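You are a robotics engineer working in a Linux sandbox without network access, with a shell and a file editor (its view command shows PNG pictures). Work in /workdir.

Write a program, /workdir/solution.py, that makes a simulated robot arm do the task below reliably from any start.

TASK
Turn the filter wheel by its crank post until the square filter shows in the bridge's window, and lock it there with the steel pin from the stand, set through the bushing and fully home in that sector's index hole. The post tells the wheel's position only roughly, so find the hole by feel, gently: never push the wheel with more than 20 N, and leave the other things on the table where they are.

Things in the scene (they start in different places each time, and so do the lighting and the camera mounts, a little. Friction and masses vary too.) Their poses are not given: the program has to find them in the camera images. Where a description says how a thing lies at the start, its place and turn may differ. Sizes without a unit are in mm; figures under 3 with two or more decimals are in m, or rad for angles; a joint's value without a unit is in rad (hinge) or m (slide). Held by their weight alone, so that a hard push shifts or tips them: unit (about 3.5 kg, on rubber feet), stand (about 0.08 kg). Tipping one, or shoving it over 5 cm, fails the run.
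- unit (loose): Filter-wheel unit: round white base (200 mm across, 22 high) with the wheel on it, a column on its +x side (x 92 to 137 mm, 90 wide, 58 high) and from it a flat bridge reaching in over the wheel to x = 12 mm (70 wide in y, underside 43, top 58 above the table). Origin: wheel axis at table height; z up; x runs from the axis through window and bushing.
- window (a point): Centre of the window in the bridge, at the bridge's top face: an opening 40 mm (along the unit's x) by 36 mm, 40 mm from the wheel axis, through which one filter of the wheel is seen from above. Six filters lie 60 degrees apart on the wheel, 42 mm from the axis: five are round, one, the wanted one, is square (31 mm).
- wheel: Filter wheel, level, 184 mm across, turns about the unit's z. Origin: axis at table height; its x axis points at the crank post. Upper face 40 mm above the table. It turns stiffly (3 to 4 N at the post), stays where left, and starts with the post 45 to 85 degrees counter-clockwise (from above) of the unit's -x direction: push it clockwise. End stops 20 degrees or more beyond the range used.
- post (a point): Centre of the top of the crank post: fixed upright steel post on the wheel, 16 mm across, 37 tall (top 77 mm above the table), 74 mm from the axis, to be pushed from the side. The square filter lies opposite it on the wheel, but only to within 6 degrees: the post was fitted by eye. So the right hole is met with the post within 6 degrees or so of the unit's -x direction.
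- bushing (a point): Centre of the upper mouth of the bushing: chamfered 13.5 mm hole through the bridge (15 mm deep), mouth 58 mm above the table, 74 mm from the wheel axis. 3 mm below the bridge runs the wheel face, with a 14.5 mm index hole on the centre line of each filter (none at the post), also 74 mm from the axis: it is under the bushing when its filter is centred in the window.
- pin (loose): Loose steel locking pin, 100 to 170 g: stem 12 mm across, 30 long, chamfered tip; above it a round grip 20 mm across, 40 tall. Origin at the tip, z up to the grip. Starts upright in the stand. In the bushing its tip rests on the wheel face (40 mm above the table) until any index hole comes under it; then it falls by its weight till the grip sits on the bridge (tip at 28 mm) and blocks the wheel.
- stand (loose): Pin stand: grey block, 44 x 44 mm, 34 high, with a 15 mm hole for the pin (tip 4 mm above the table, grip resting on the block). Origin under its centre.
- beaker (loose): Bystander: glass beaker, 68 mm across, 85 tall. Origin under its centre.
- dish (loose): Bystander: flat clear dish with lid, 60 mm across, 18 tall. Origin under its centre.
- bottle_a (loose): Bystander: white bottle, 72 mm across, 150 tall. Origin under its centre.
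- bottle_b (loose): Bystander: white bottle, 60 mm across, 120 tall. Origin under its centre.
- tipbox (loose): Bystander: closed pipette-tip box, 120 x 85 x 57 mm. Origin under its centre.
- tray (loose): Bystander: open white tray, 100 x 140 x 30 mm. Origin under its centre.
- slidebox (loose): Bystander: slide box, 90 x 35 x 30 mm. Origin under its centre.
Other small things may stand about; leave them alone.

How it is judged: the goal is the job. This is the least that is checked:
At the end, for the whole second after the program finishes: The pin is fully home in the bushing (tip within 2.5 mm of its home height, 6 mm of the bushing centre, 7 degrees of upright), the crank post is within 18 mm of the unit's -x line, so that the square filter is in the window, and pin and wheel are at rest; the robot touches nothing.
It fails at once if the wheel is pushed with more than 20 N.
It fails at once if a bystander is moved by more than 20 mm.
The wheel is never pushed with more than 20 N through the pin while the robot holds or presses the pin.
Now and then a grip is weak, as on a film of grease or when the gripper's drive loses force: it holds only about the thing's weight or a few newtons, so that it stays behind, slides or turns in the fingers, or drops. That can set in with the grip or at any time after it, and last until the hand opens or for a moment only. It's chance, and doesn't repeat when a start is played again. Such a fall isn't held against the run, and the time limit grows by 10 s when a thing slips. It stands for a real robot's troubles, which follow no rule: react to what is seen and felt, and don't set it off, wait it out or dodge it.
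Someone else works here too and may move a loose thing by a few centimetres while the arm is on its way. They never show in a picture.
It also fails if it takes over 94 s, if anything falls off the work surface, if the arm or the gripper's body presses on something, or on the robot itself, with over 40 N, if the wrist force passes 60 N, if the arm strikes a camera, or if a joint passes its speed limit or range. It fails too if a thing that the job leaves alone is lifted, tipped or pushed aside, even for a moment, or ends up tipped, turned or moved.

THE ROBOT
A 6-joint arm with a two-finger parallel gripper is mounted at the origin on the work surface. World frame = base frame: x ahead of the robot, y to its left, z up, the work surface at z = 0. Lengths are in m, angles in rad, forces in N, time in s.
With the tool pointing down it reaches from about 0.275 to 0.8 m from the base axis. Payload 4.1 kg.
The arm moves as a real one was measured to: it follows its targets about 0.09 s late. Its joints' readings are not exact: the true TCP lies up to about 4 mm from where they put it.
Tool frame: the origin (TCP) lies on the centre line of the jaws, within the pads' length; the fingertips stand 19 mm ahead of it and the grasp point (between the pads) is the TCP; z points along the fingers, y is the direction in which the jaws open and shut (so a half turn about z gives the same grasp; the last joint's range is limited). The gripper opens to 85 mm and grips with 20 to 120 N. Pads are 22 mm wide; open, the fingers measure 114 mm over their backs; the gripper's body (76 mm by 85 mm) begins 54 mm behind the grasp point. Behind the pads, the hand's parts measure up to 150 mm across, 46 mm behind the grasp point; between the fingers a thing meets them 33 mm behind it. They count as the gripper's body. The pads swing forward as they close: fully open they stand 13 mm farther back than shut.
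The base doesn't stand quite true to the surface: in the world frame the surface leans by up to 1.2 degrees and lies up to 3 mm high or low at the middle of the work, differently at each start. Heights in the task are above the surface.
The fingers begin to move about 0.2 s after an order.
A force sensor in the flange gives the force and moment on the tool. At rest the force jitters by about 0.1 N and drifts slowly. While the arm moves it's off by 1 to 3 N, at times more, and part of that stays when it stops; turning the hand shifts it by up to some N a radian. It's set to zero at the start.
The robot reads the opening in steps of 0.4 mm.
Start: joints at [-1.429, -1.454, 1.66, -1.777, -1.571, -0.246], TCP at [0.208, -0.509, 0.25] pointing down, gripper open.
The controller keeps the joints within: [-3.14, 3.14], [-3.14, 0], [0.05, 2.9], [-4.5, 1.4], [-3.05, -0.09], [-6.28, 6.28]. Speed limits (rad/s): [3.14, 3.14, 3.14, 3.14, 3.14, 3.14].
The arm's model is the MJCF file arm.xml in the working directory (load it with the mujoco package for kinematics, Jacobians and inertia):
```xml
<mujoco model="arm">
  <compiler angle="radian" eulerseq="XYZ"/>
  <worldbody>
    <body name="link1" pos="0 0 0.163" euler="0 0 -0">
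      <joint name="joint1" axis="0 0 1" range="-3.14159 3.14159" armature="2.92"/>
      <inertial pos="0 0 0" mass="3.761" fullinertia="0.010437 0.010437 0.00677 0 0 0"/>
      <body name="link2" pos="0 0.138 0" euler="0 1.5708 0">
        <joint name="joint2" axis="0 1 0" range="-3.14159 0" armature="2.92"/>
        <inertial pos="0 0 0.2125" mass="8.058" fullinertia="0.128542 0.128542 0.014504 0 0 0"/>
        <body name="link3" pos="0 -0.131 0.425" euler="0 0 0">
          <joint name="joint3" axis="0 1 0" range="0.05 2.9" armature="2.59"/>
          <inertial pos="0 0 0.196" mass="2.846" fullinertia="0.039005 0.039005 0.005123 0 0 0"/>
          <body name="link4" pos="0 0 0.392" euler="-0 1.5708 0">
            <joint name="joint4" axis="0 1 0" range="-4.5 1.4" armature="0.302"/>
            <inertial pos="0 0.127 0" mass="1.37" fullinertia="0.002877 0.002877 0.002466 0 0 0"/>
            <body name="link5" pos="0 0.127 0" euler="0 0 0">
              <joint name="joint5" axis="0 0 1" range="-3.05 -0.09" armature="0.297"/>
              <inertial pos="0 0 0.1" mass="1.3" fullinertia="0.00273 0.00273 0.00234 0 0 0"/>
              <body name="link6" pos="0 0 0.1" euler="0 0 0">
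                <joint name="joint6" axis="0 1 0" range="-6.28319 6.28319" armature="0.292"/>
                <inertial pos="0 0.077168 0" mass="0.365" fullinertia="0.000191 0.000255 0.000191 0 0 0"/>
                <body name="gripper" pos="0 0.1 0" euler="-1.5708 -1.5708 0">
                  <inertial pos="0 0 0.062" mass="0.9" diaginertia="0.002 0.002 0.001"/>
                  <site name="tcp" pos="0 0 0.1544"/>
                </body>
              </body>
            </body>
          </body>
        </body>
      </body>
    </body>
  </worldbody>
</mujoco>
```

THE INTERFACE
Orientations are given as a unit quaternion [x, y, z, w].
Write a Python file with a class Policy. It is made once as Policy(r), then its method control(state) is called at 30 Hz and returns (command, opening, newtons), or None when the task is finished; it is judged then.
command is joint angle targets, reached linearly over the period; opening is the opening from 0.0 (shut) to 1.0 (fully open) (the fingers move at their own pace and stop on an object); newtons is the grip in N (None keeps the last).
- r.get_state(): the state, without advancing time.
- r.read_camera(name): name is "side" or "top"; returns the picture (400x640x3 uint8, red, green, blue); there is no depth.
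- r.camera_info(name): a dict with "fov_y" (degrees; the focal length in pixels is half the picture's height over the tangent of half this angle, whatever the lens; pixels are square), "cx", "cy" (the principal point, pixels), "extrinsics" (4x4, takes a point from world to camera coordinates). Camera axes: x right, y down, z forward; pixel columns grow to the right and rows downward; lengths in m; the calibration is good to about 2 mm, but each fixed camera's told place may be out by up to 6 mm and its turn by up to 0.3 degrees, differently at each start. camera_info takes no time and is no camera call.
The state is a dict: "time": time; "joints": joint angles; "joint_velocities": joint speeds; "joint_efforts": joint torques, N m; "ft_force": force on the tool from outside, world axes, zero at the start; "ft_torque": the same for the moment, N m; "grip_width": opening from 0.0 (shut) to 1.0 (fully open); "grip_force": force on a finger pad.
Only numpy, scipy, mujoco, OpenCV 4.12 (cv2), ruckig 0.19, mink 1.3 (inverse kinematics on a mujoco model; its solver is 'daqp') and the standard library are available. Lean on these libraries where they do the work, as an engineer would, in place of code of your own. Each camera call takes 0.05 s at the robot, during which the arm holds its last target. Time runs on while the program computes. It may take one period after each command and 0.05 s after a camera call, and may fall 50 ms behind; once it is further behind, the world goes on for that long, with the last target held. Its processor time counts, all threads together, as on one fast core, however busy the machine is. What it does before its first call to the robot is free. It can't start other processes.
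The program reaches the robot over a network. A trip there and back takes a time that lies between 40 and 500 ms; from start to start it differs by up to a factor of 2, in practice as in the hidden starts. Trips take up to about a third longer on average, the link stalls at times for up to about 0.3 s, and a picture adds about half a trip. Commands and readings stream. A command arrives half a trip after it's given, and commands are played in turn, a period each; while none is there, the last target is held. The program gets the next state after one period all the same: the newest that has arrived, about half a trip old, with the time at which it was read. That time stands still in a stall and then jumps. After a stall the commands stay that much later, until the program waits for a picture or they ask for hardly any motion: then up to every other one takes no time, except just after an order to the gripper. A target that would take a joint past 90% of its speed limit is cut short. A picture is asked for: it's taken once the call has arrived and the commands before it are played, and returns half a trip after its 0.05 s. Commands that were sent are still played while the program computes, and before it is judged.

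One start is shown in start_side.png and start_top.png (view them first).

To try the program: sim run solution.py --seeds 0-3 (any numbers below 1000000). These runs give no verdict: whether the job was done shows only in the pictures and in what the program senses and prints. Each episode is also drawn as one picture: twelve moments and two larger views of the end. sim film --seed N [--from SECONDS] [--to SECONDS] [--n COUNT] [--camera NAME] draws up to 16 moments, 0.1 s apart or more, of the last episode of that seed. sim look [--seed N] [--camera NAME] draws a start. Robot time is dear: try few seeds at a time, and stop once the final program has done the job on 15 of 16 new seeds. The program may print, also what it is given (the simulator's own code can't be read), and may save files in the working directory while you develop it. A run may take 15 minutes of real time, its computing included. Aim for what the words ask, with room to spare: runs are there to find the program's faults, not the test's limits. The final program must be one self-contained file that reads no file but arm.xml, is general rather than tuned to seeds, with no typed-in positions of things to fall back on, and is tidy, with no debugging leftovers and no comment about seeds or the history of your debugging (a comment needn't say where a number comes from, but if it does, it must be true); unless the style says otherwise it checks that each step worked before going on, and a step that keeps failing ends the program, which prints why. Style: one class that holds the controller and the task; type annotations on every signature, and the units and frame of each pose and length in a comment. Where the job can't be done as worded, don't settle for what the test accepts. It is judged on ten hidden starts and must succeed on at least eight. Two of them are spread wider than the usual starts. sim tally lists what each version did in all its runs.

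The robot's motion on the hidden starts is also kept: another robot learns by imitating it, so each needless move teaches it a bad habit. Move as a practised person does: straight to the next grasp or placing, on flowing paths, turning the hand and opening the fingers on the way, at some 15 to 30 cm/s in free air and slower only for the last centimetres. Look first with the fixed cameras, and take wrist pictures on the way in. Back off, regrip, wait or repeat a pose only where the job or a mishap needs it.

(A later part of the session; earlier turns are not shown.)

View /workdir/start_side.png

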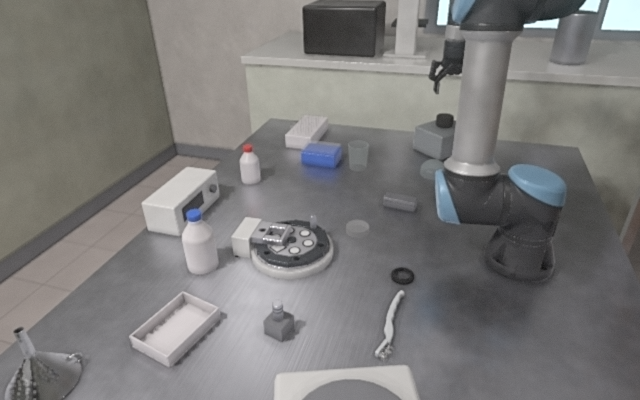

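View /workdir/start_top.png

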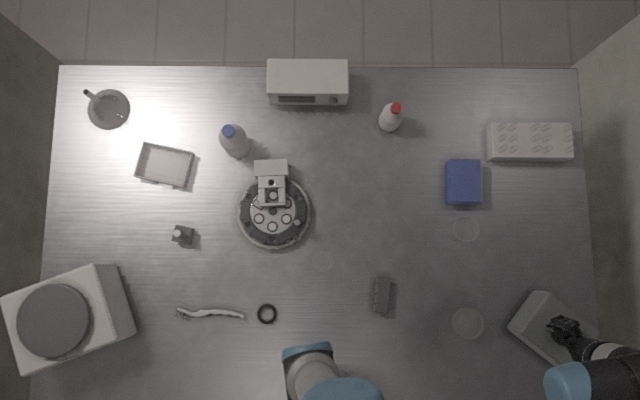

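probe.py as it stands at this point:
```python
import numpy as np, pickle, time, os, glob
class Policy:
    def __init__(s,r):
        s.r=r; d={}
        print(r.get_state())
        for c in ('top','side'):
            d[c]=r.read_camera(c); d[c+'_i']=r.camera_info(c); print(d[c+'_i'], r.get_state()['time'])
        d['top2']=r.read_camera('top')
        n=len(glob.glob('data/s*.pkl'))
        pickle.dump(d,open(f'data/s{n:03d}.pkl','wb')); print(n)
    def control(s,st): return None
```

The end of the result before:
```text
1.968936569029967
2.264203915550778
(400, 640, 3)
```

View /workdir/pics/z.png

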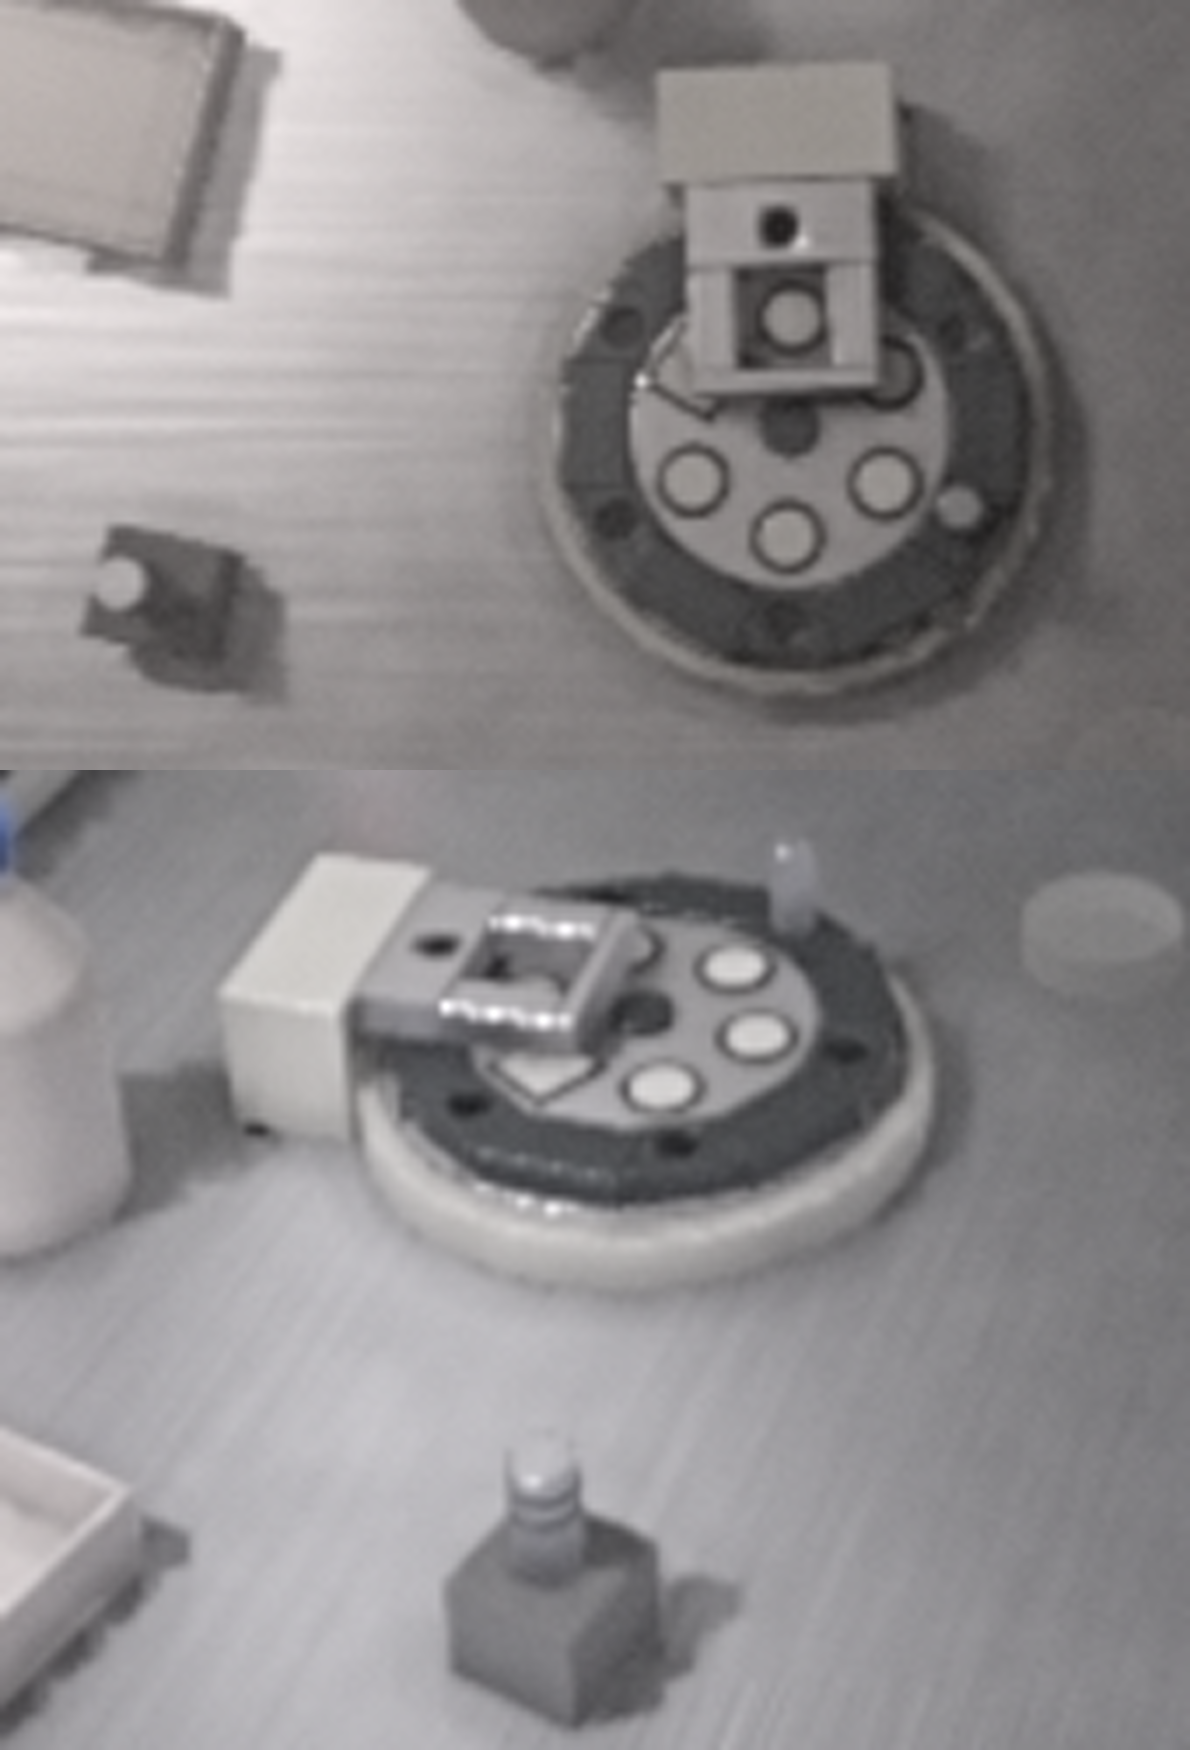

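```bash
cd /workdir; mv data/s000.pkl data/t; mv data/s001.pkl data/s000.pkl; mv data/t data/s001.pkl
cat > probe.py <<'E'
import pickle
class Policy:
    def __init__(s,r):
        d={}
        for c in ('top','side'):
            d[c]=r.read_camera(c); d[c+'_i']=r.camera_info(c)
        print(r.get_state()['time'])
        pickle.dump(d,open('data/last.pkl','wb'))
    def control(s,st): return None
E
for i in $(seq 2 23); do sim run probe.py --seeds $i | sed -n 4p; mv data/last.pkl data/s$(printf %03d $i).pkl; done
cat > sheet.py <<'E'
import pickle,cv2,numpy as np
for c in('top','side'):
  for k in range(2):
    ims=[pickle.load(open(f'data/s{n:03d}.pkl','rb'))[c] for n in range(12*k,12*k+12)]
    cv2.imwrite(f'pics/sheet_{c}{k}.png',np.vstack([np.hstack(ims[i*3:i*3+3]) for i in range(4)])[...,::-1])
E
python sheet.py
```

View /workdir/pics/sheet_top0.png

View /workdir/pics/sheet_side0.png

View /workdir/pics/sheet_top1.png

View /workdir/pics/sheet_side1.png

```text
    0.6333
    0.6583
    0.45
    0.525
    0.4333
    0.6
    0.5083
    0.5083
    0.5833
    0.4
    0.45
    0.4917
    0.55
    0.6417
    0.4667
    0.5667
    0.5333
    0.4667
    0.4667
    0.4583
    0.5917
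    0.4833
```

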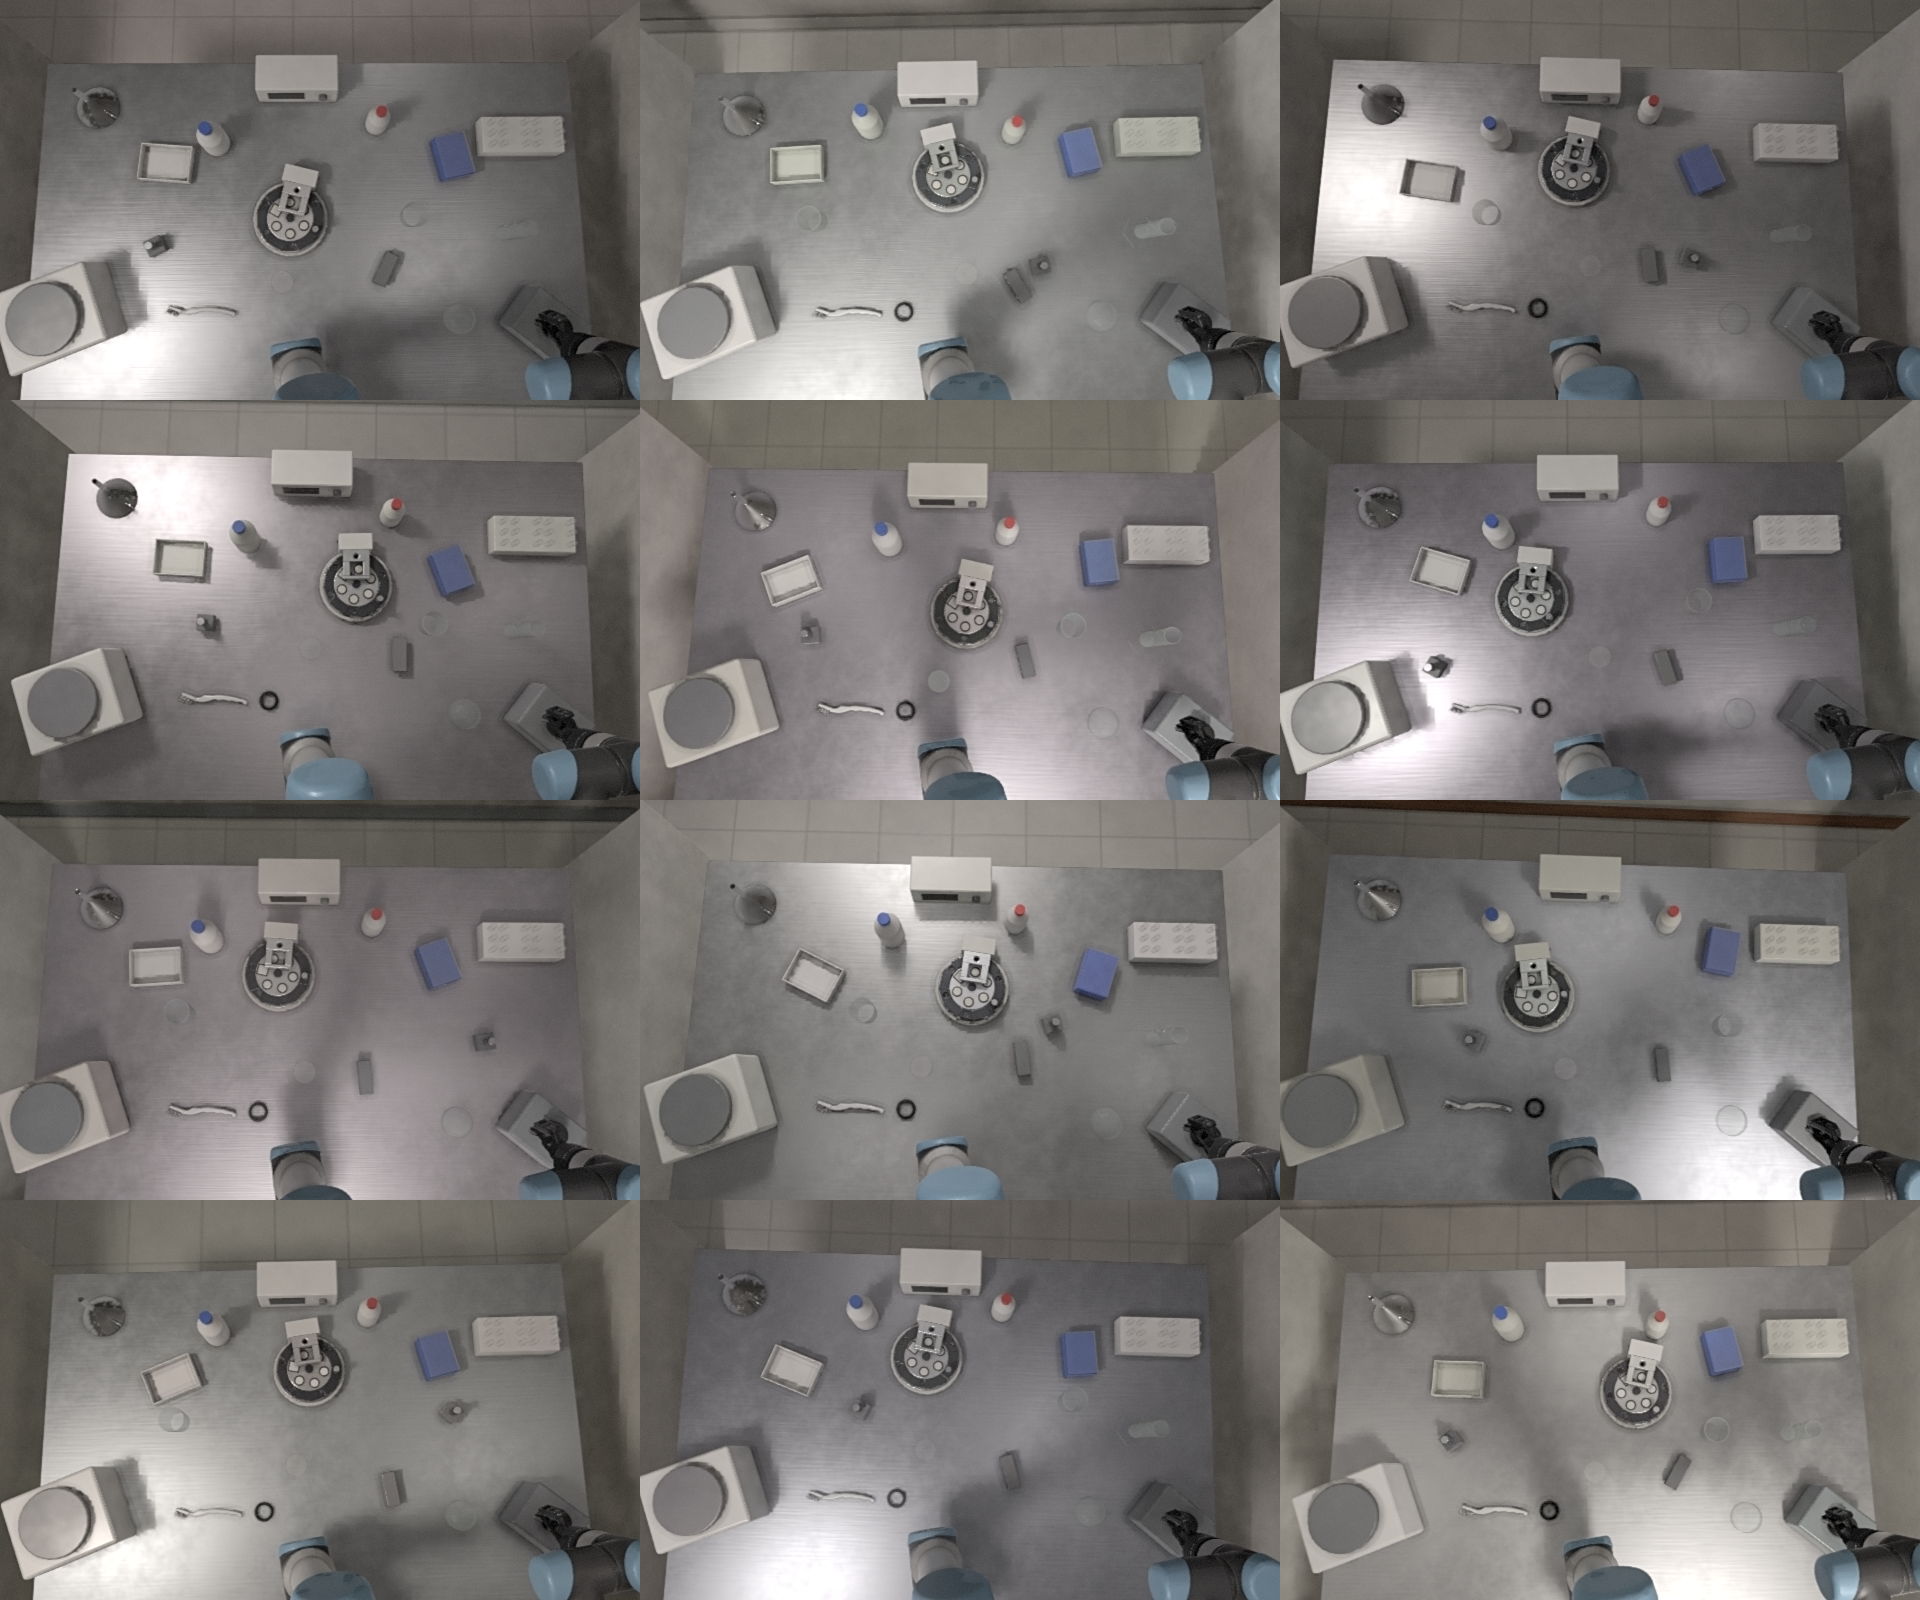

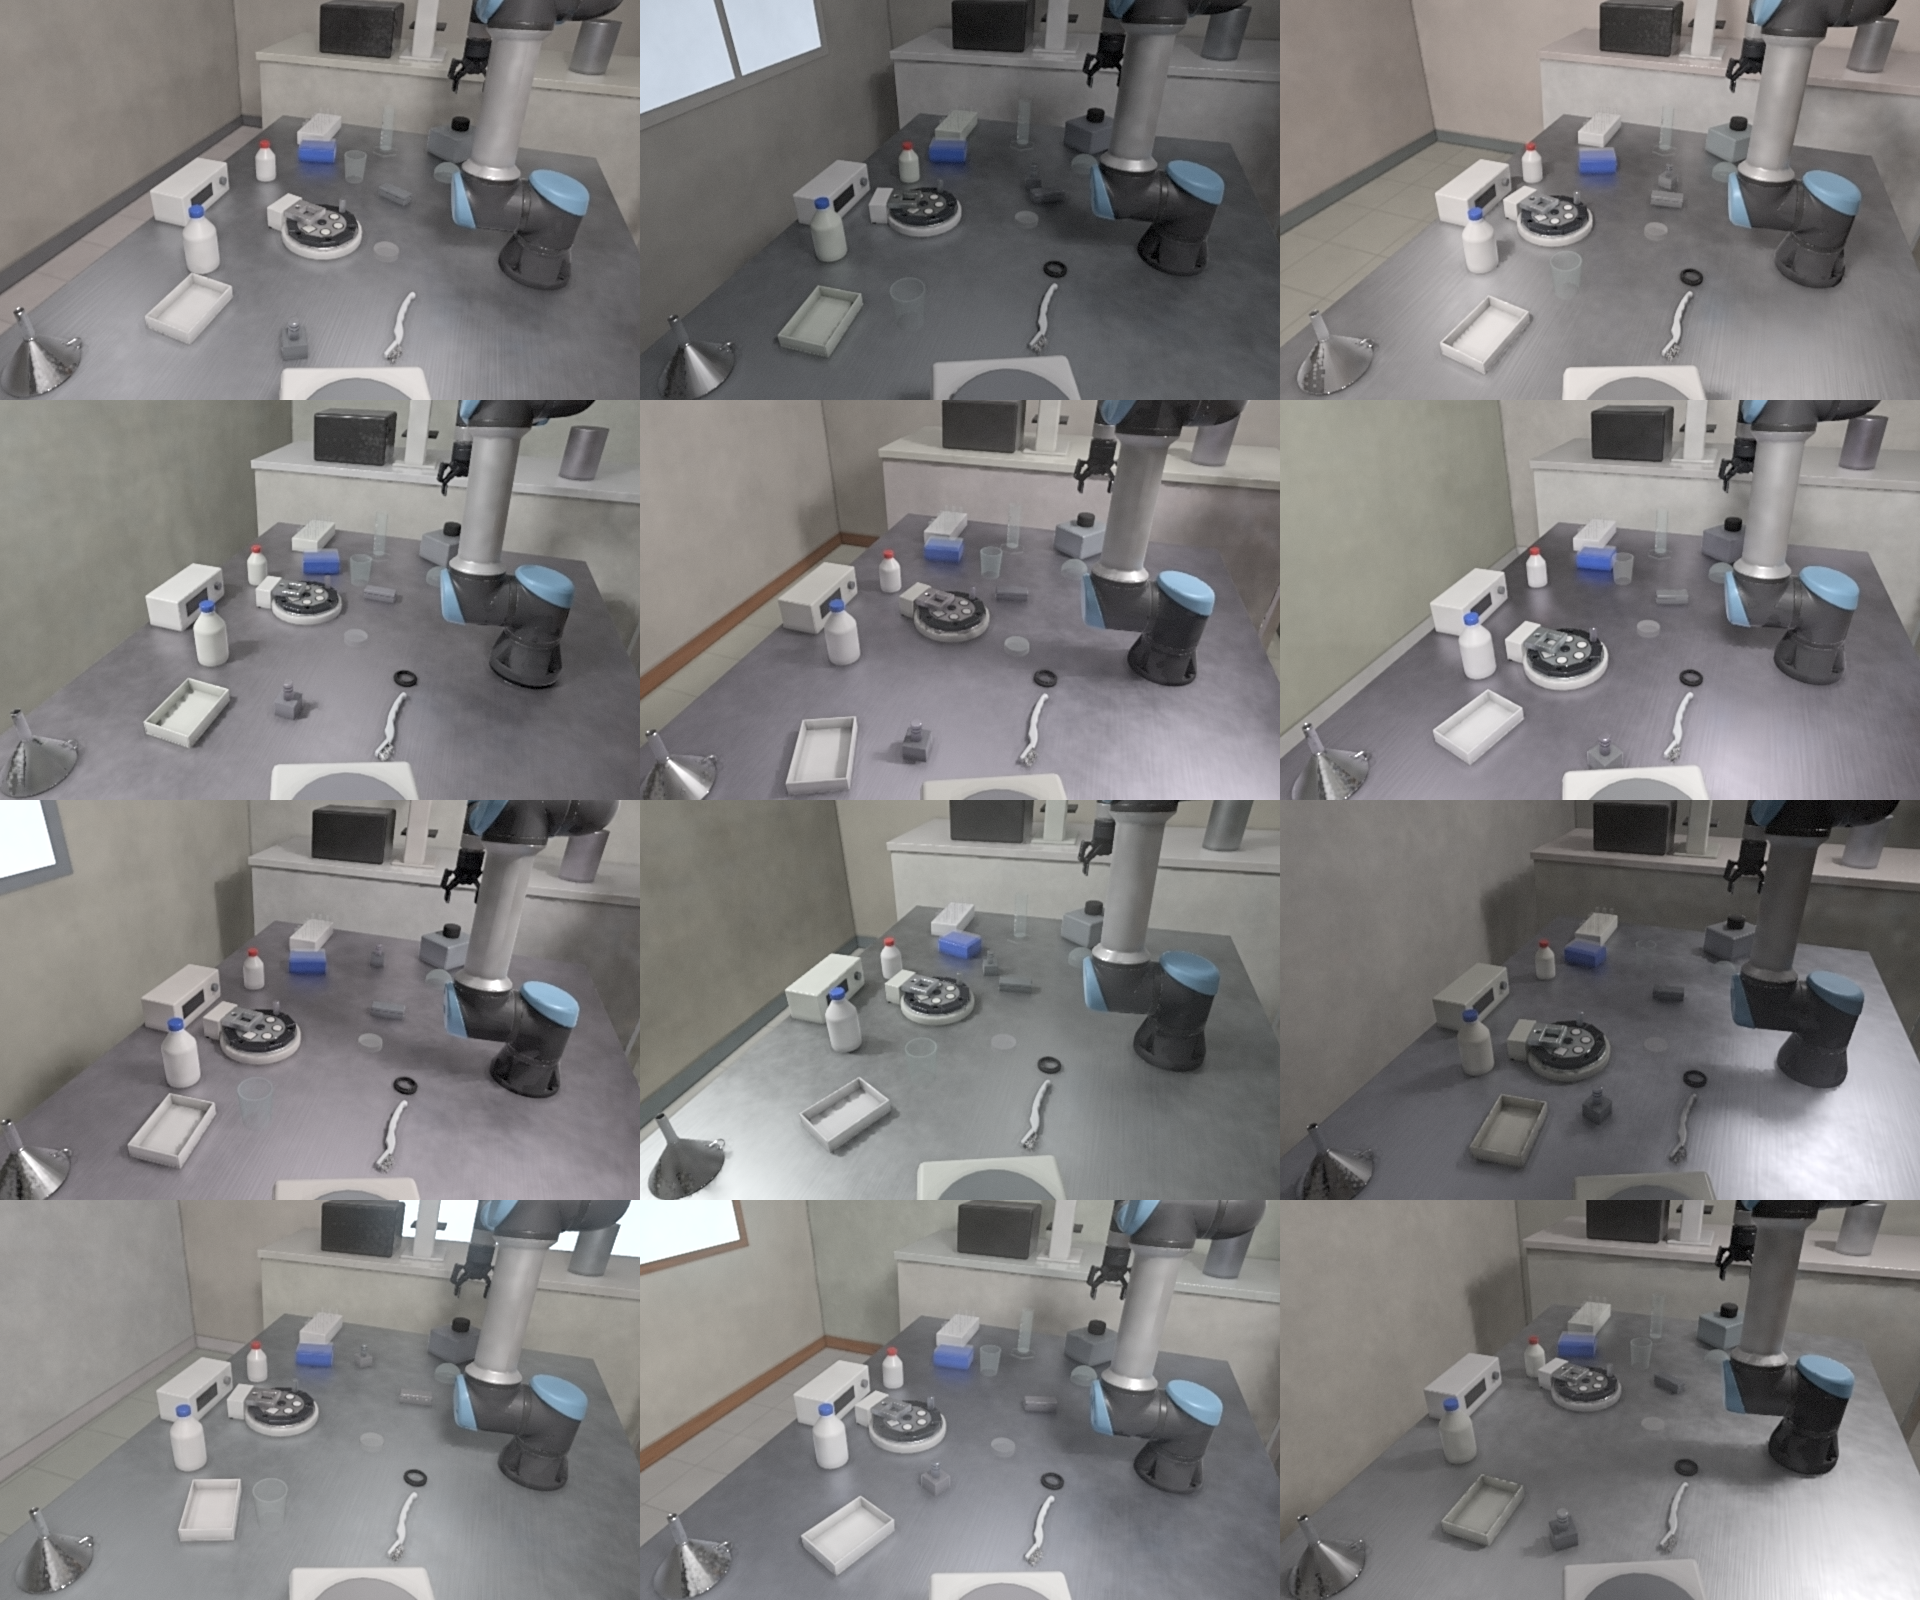

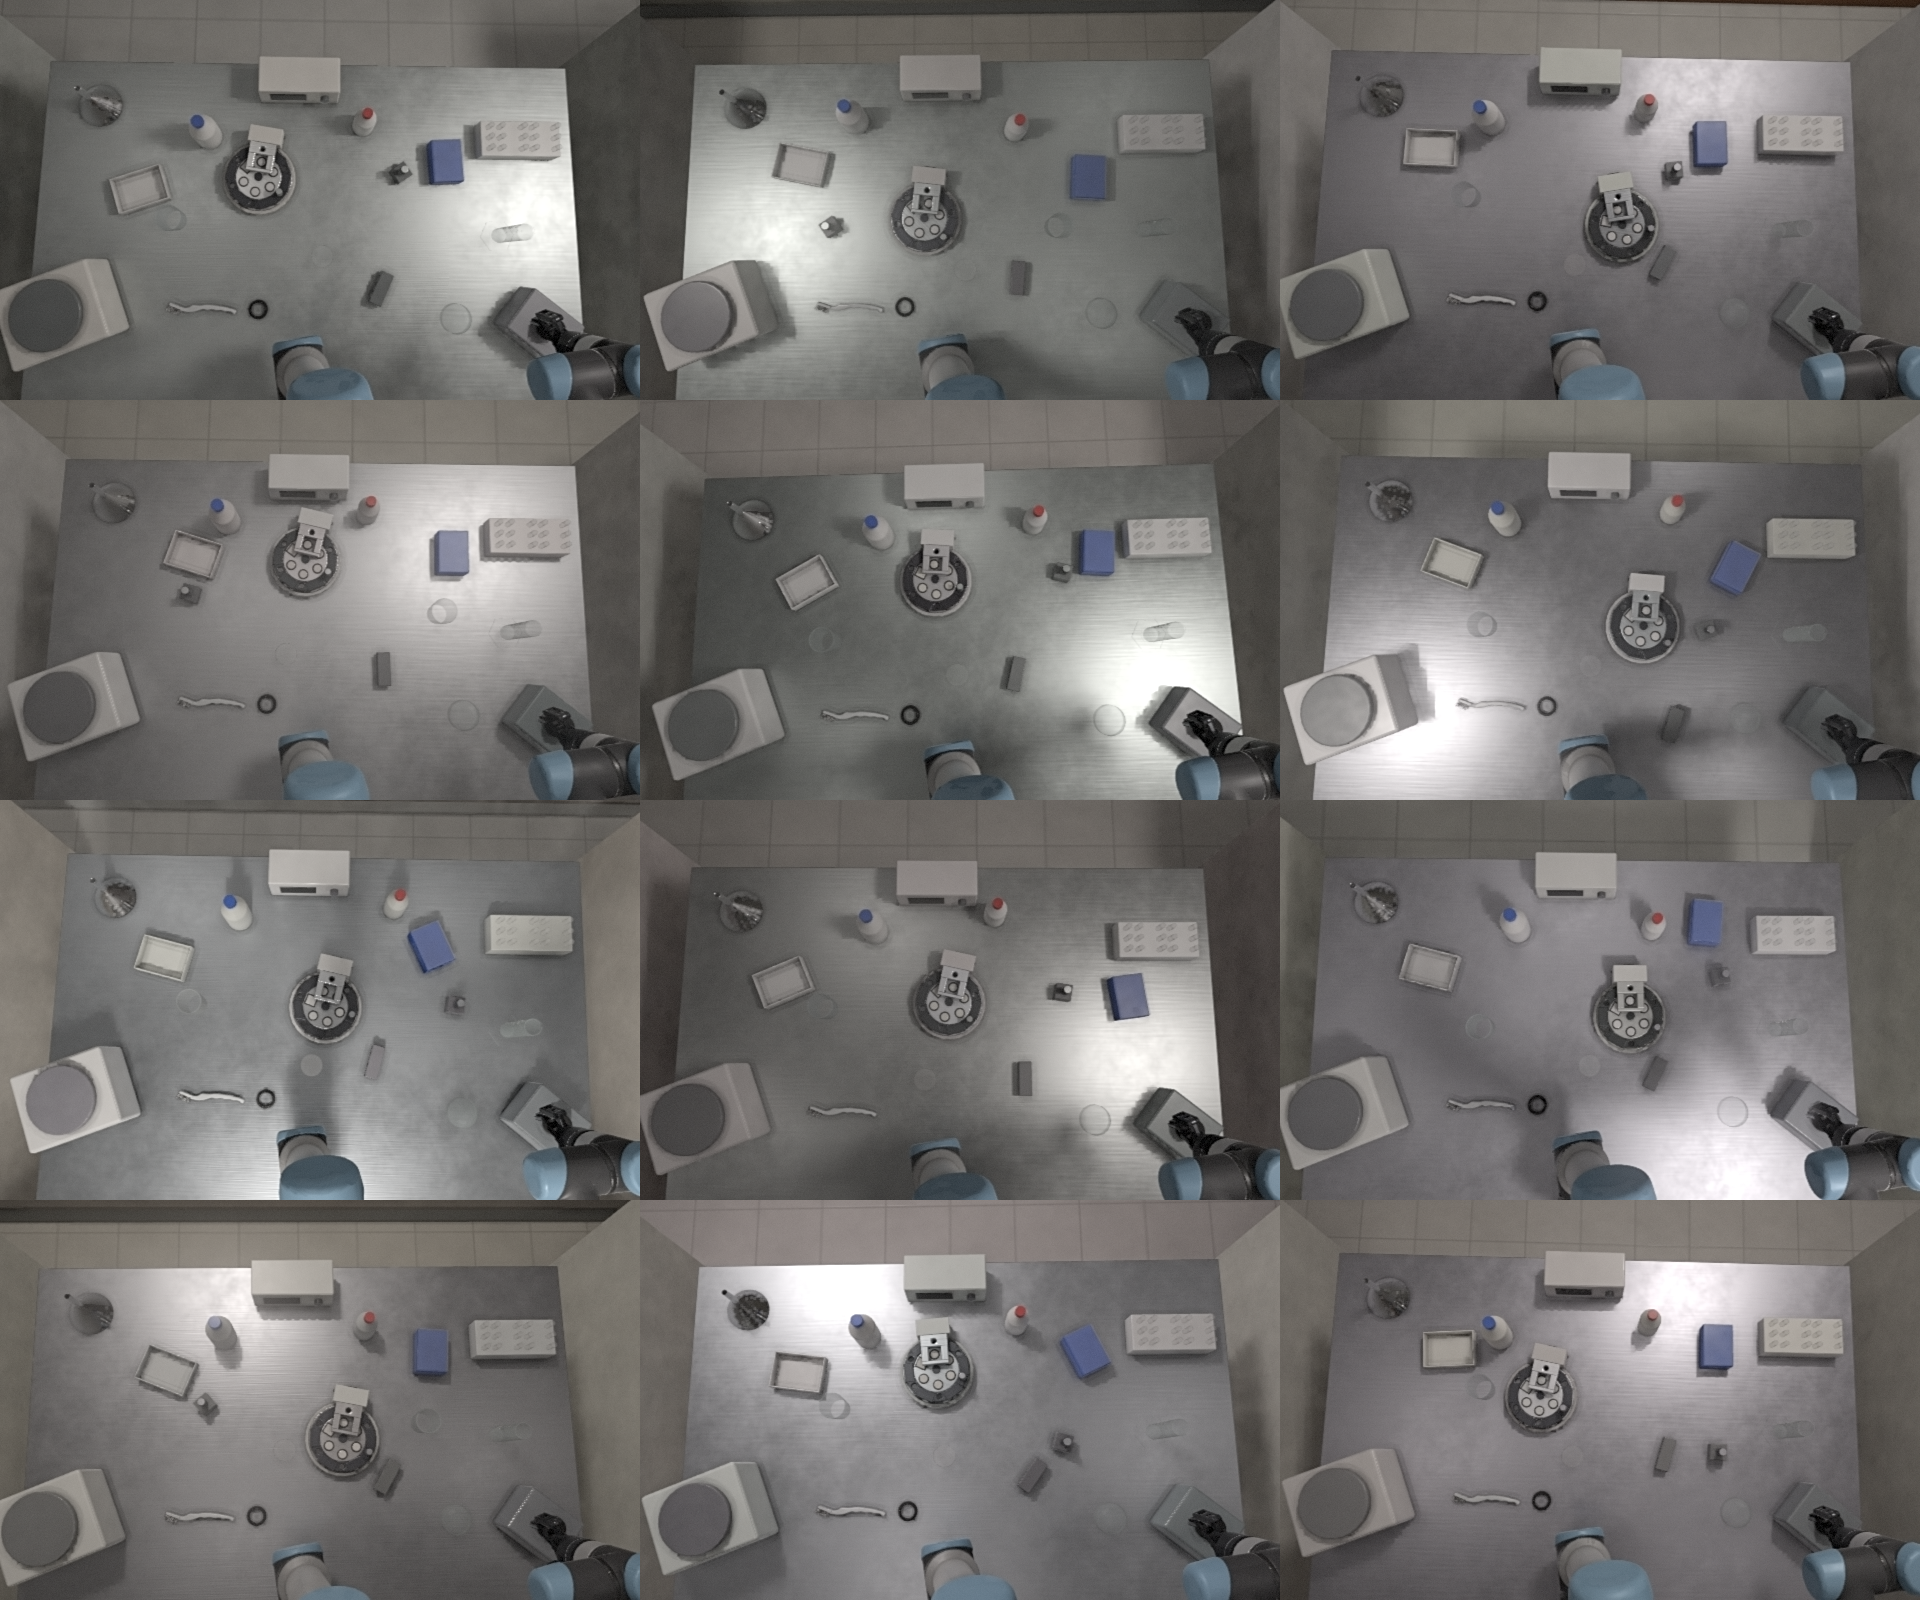

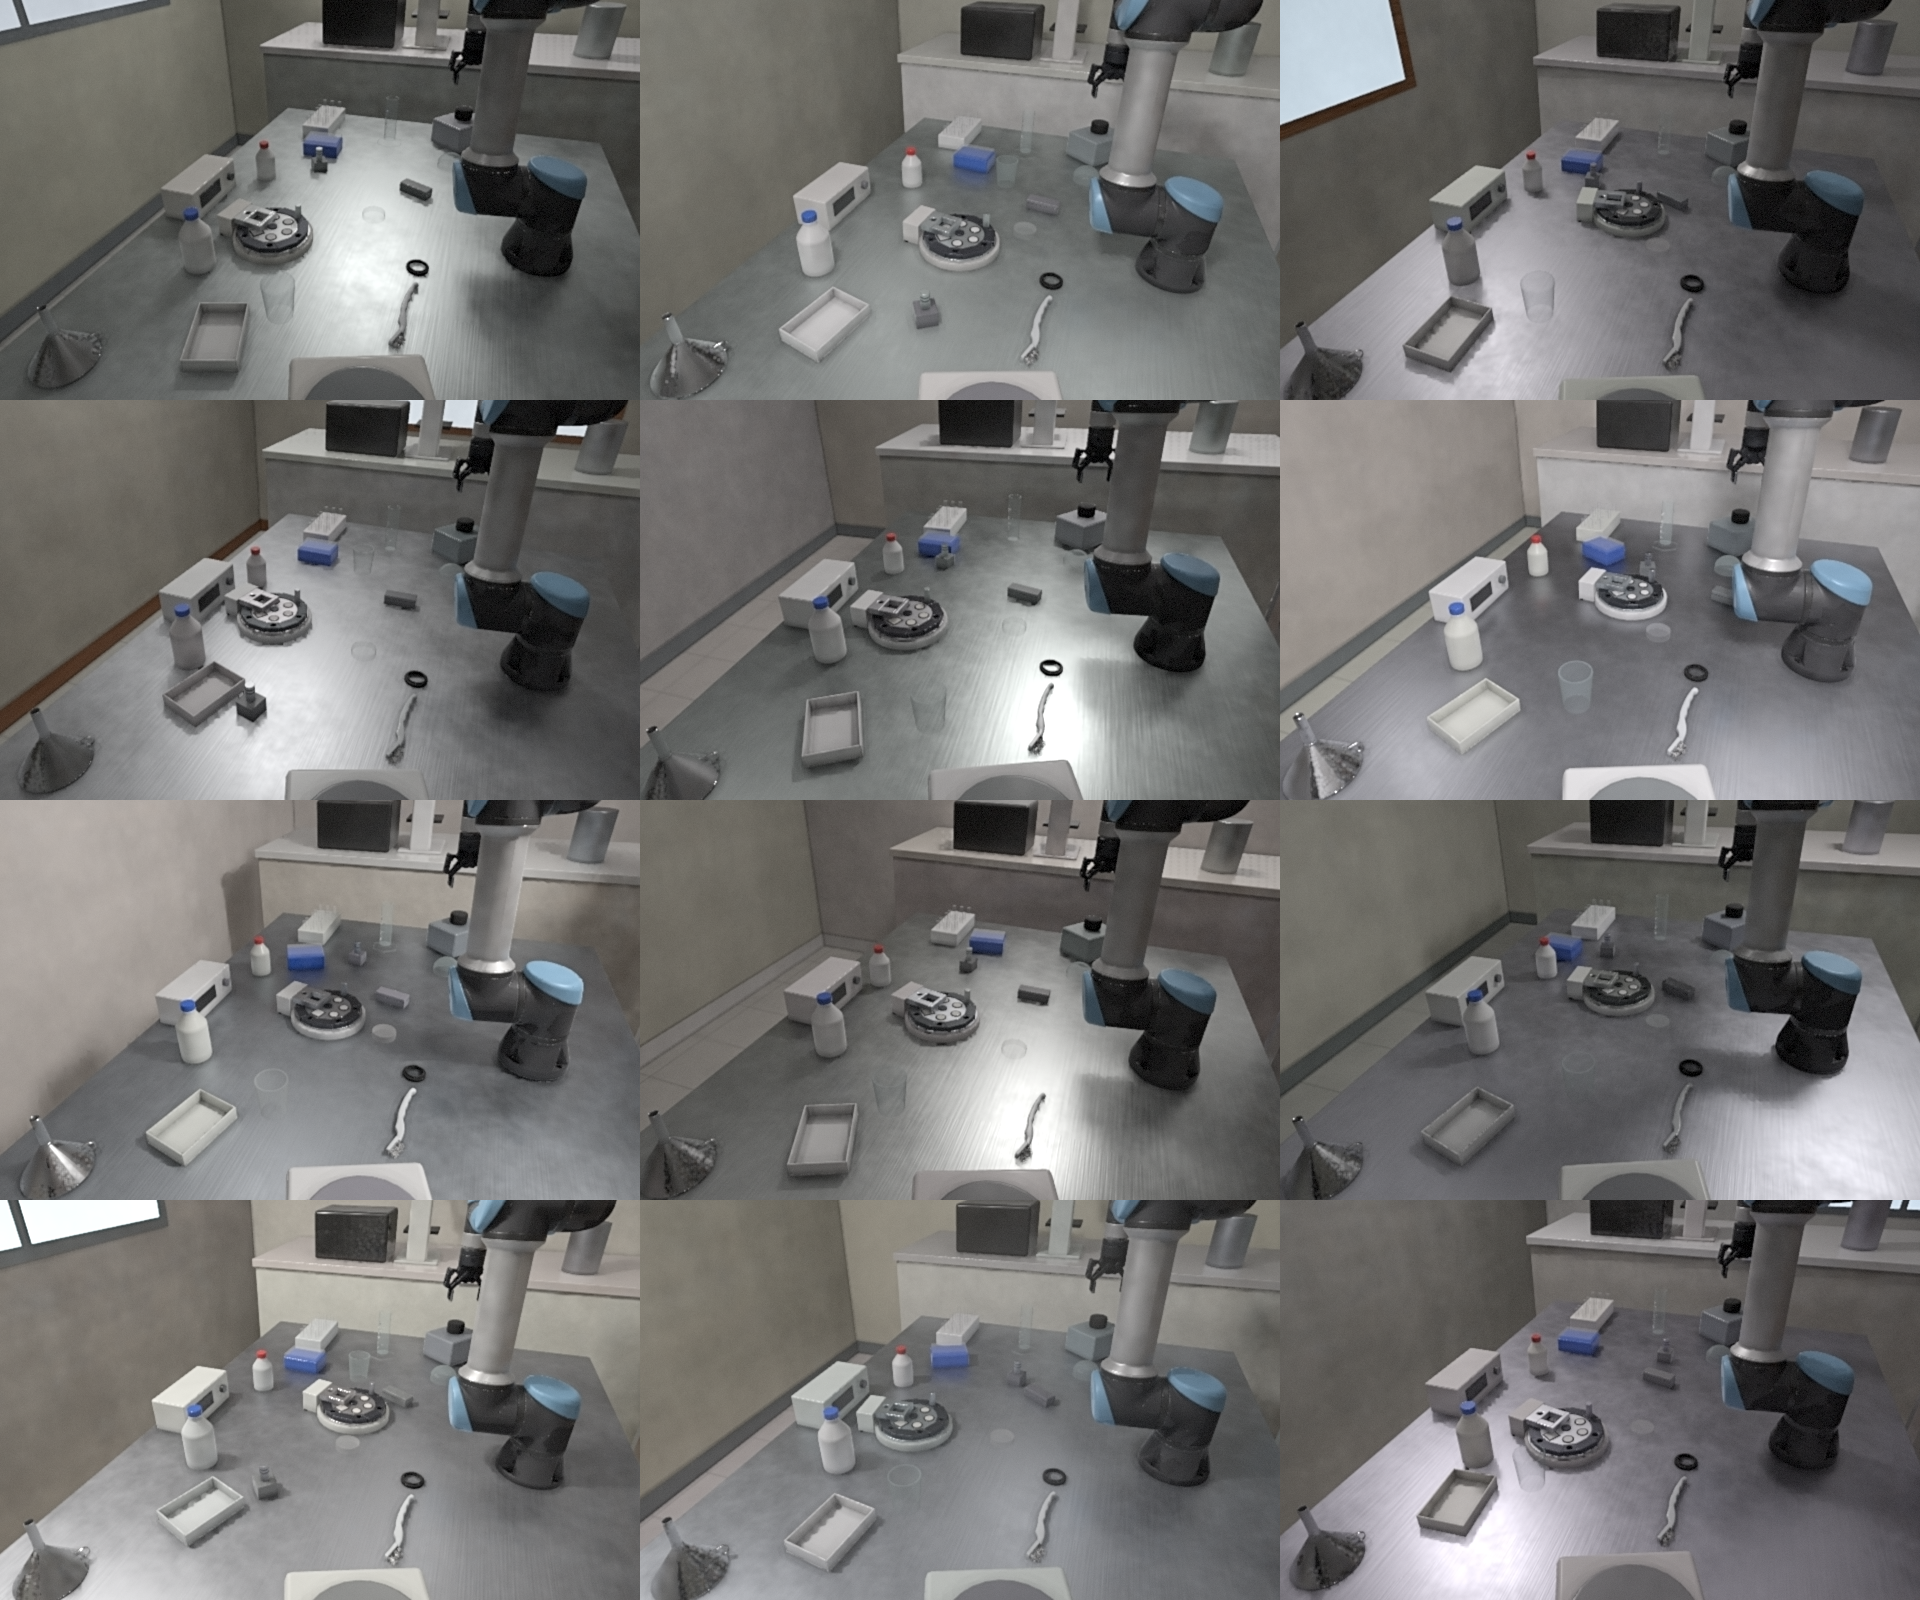

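```bash
cd /workdir; cat > dev.py <<'E'
import pickle,cv2,numpy as np
def load(n): return pickle.load(open(f'data/s{n:03d}.pkl','rb'))
def proj(i,P):
    E=i['extrinsics'];f=200/np.tan(np.radians(i['fov_y'])/2);c=np.asarray(P)@E[:3,:3].T+E[:3,3]
    return c[...,:2]/c[...,2:]*f+[i['cx'],i['cy']]
def back(i,uv,z):
    E=i['extrinsics'];f=200/np.tan(np.radians(i['fov_y'])/2);o=-E[:3,:3].T@E[:3,3]
    d=E[:3,:3].T@np.r_[(np.array(uv)-[i['cx'],i['cy']])/f,1];return o+d*(z-o[2])/d[2]
PIN=[(153,244),(403,264),(415,257),(202,222),(166,233),(152,266),(488,241),(414,224),(190,239),(457,210),(218,207),(166,239),(402,170),(186,225),(396,167),(185,193),(424,169),(433,229),(459,203),(426,190),(443,173),(203,202),(428,242),(440,252)]
def crop(im,uv,h,s): return cv2.resize(cv2.getRectSubPix(im,(2*h,2*h),tuple(map(float,np.round(uv)+.5))),None,fx=s,fy=s,interpolation=cv2.INTER_CUBIC)
def sheet(t,n,name): 
    t=t+[t[0]*0]*(-len(t)%n); cv2.imwrite(name,np.vstack([np.hstack(t[i:i+n]) for i in range(0,len(t),n)])[...,::-1])
E
cat > c.py <<'E'
from dev import *
t=[]
for n in range(24):
    d=load(n);p=back(d['top_i'],PIN[n],.074);print(n,p.round(3),[(-(d[c]['extrinsics'][:3,:3].T@d[c]['extrinsics'][:3,3])).round(3) for c in('top_i','side_i')]);p[2]=.035
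    for c in('top','side'):
        x=crop(d[c],proj(d[c+'_i'],p),22,5).astype(float);t.append(np.clip(x*110/x.mean(),0,255).astype('u1'))
sheet(t,8,'pics/z.png')
E
python c.py
```

View /workdir/pics/z.png

```text
0 [0.432 0.399 0.074] [array([ 0.378, -0.029,  1.208]), array([0.206, 0.918, 0.651])]
1 [ 0.368 -0.227  0.074] [array([ 0.381, -0.004,  1.229]), array([0.217, 0.94 , 0.657])]
2 [ 0.399 -0.279  0.074] [array([ 0.367, -0.005,  1.231]), array([0.2  , 0.934, 0.686])]
3 [0.456 0.304 0.074] [array([ 0.36 , -0.012,  1.227]), array([0.173, 0.945, 0.635])]
4 [0.452 0.395 0.074] [array([ 0.376, -0.014,  1.235]), array([0.229, 0.915, 0.671])]
5 [0.367 0.406 0.074] [array([ 0.371, -0.014,  1.217]), array([0.189, 0.925, 0.674])]
6 [ 0.445 -0.469  0.074] [array([ 0.415, -0.023,  1.224]), array([0.216, 0.923, 0.662])]
7 [ 0.48  -0.25   0.074] [array([ 0.346, -0.034,  1.21 ]), array([0.181, 0.91 , 0.672])]
8 [0.43  0.296 0.074] [array([0.401, 0.006, 1.223]), array([0.225, 0.928, 0.677])]
9 [ 0.514 -0.384  0.074] [array([0.387, 0.003, 1.232]), array([0.228, 0.946, 0.657])]
10 [0.495 0.236 0.074] [array([ 0.414, -0.024,  1.24 ]), array([0.233, 0.939, 0.69 ])]
11 [0.435 0.397 0.074] [array([ 0.358, -0.005,  1.233]), array([0.208, 0.927, 0.67 ])]
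12 [ 0.621 -0.244  0.074] [array([0.364, 0.013, 1.219]), array([0.18 , 0.95 , 0.658])]
13 [0.476 0.336 0.074] [array([ 0.409, -0.015,  1.235]), array([0.201, 0.928, 0.678])]
14 [ 0.612 -0.224  0.074] [array([0.38 , 0.004, 1.222]), array([0.191, 0.927, 0.646])]
15 [0.541 0.355 0.074] [array([ 0.363, -0.02 ,  1.228]), array([0.199, 0.926, 0.679])]
16 [ 0.626 -0.292  0.074] [array([ 0.375, -0.017,  1.232]), array([0.225, 0.919, 0.64 ])]
17 [ 0.456 -0.293  0.074] [array([ 0.393, -0.012,  1.217]), array([0.199, 0.907, 0.656])]
18 [ 0.518 -0.371  0.074] [array([ 0.36 , -0.026,  1.229]), array([0.183, 0.933, 0.672])]
19 [ 0.577 -0.308  0.074] [array([ 0.38 , -0.025,  1.224]), array([0.197, 0.918, 0.669])]
20 [ 0.602 -0.372  0.074] [array([0.378, 0.027, 1.231]), array([0.187, 0.923, 0.634])]
21 [0.556 0.271 0.074] [array([0.414, 0.022, 1.22 ]), array([0.21 , 0.944, 0.655])]
22 [ 0.424 -0.284  0.074] [array([ 0.375, -0.01 ,  1.204]), array([0.208, 0.93 , 0.656])]
23 [ 0.391 -0.343  0.074] [array([0.374, 0.011, 1.241]), array([0.186, 0.928, 0.659])]
```

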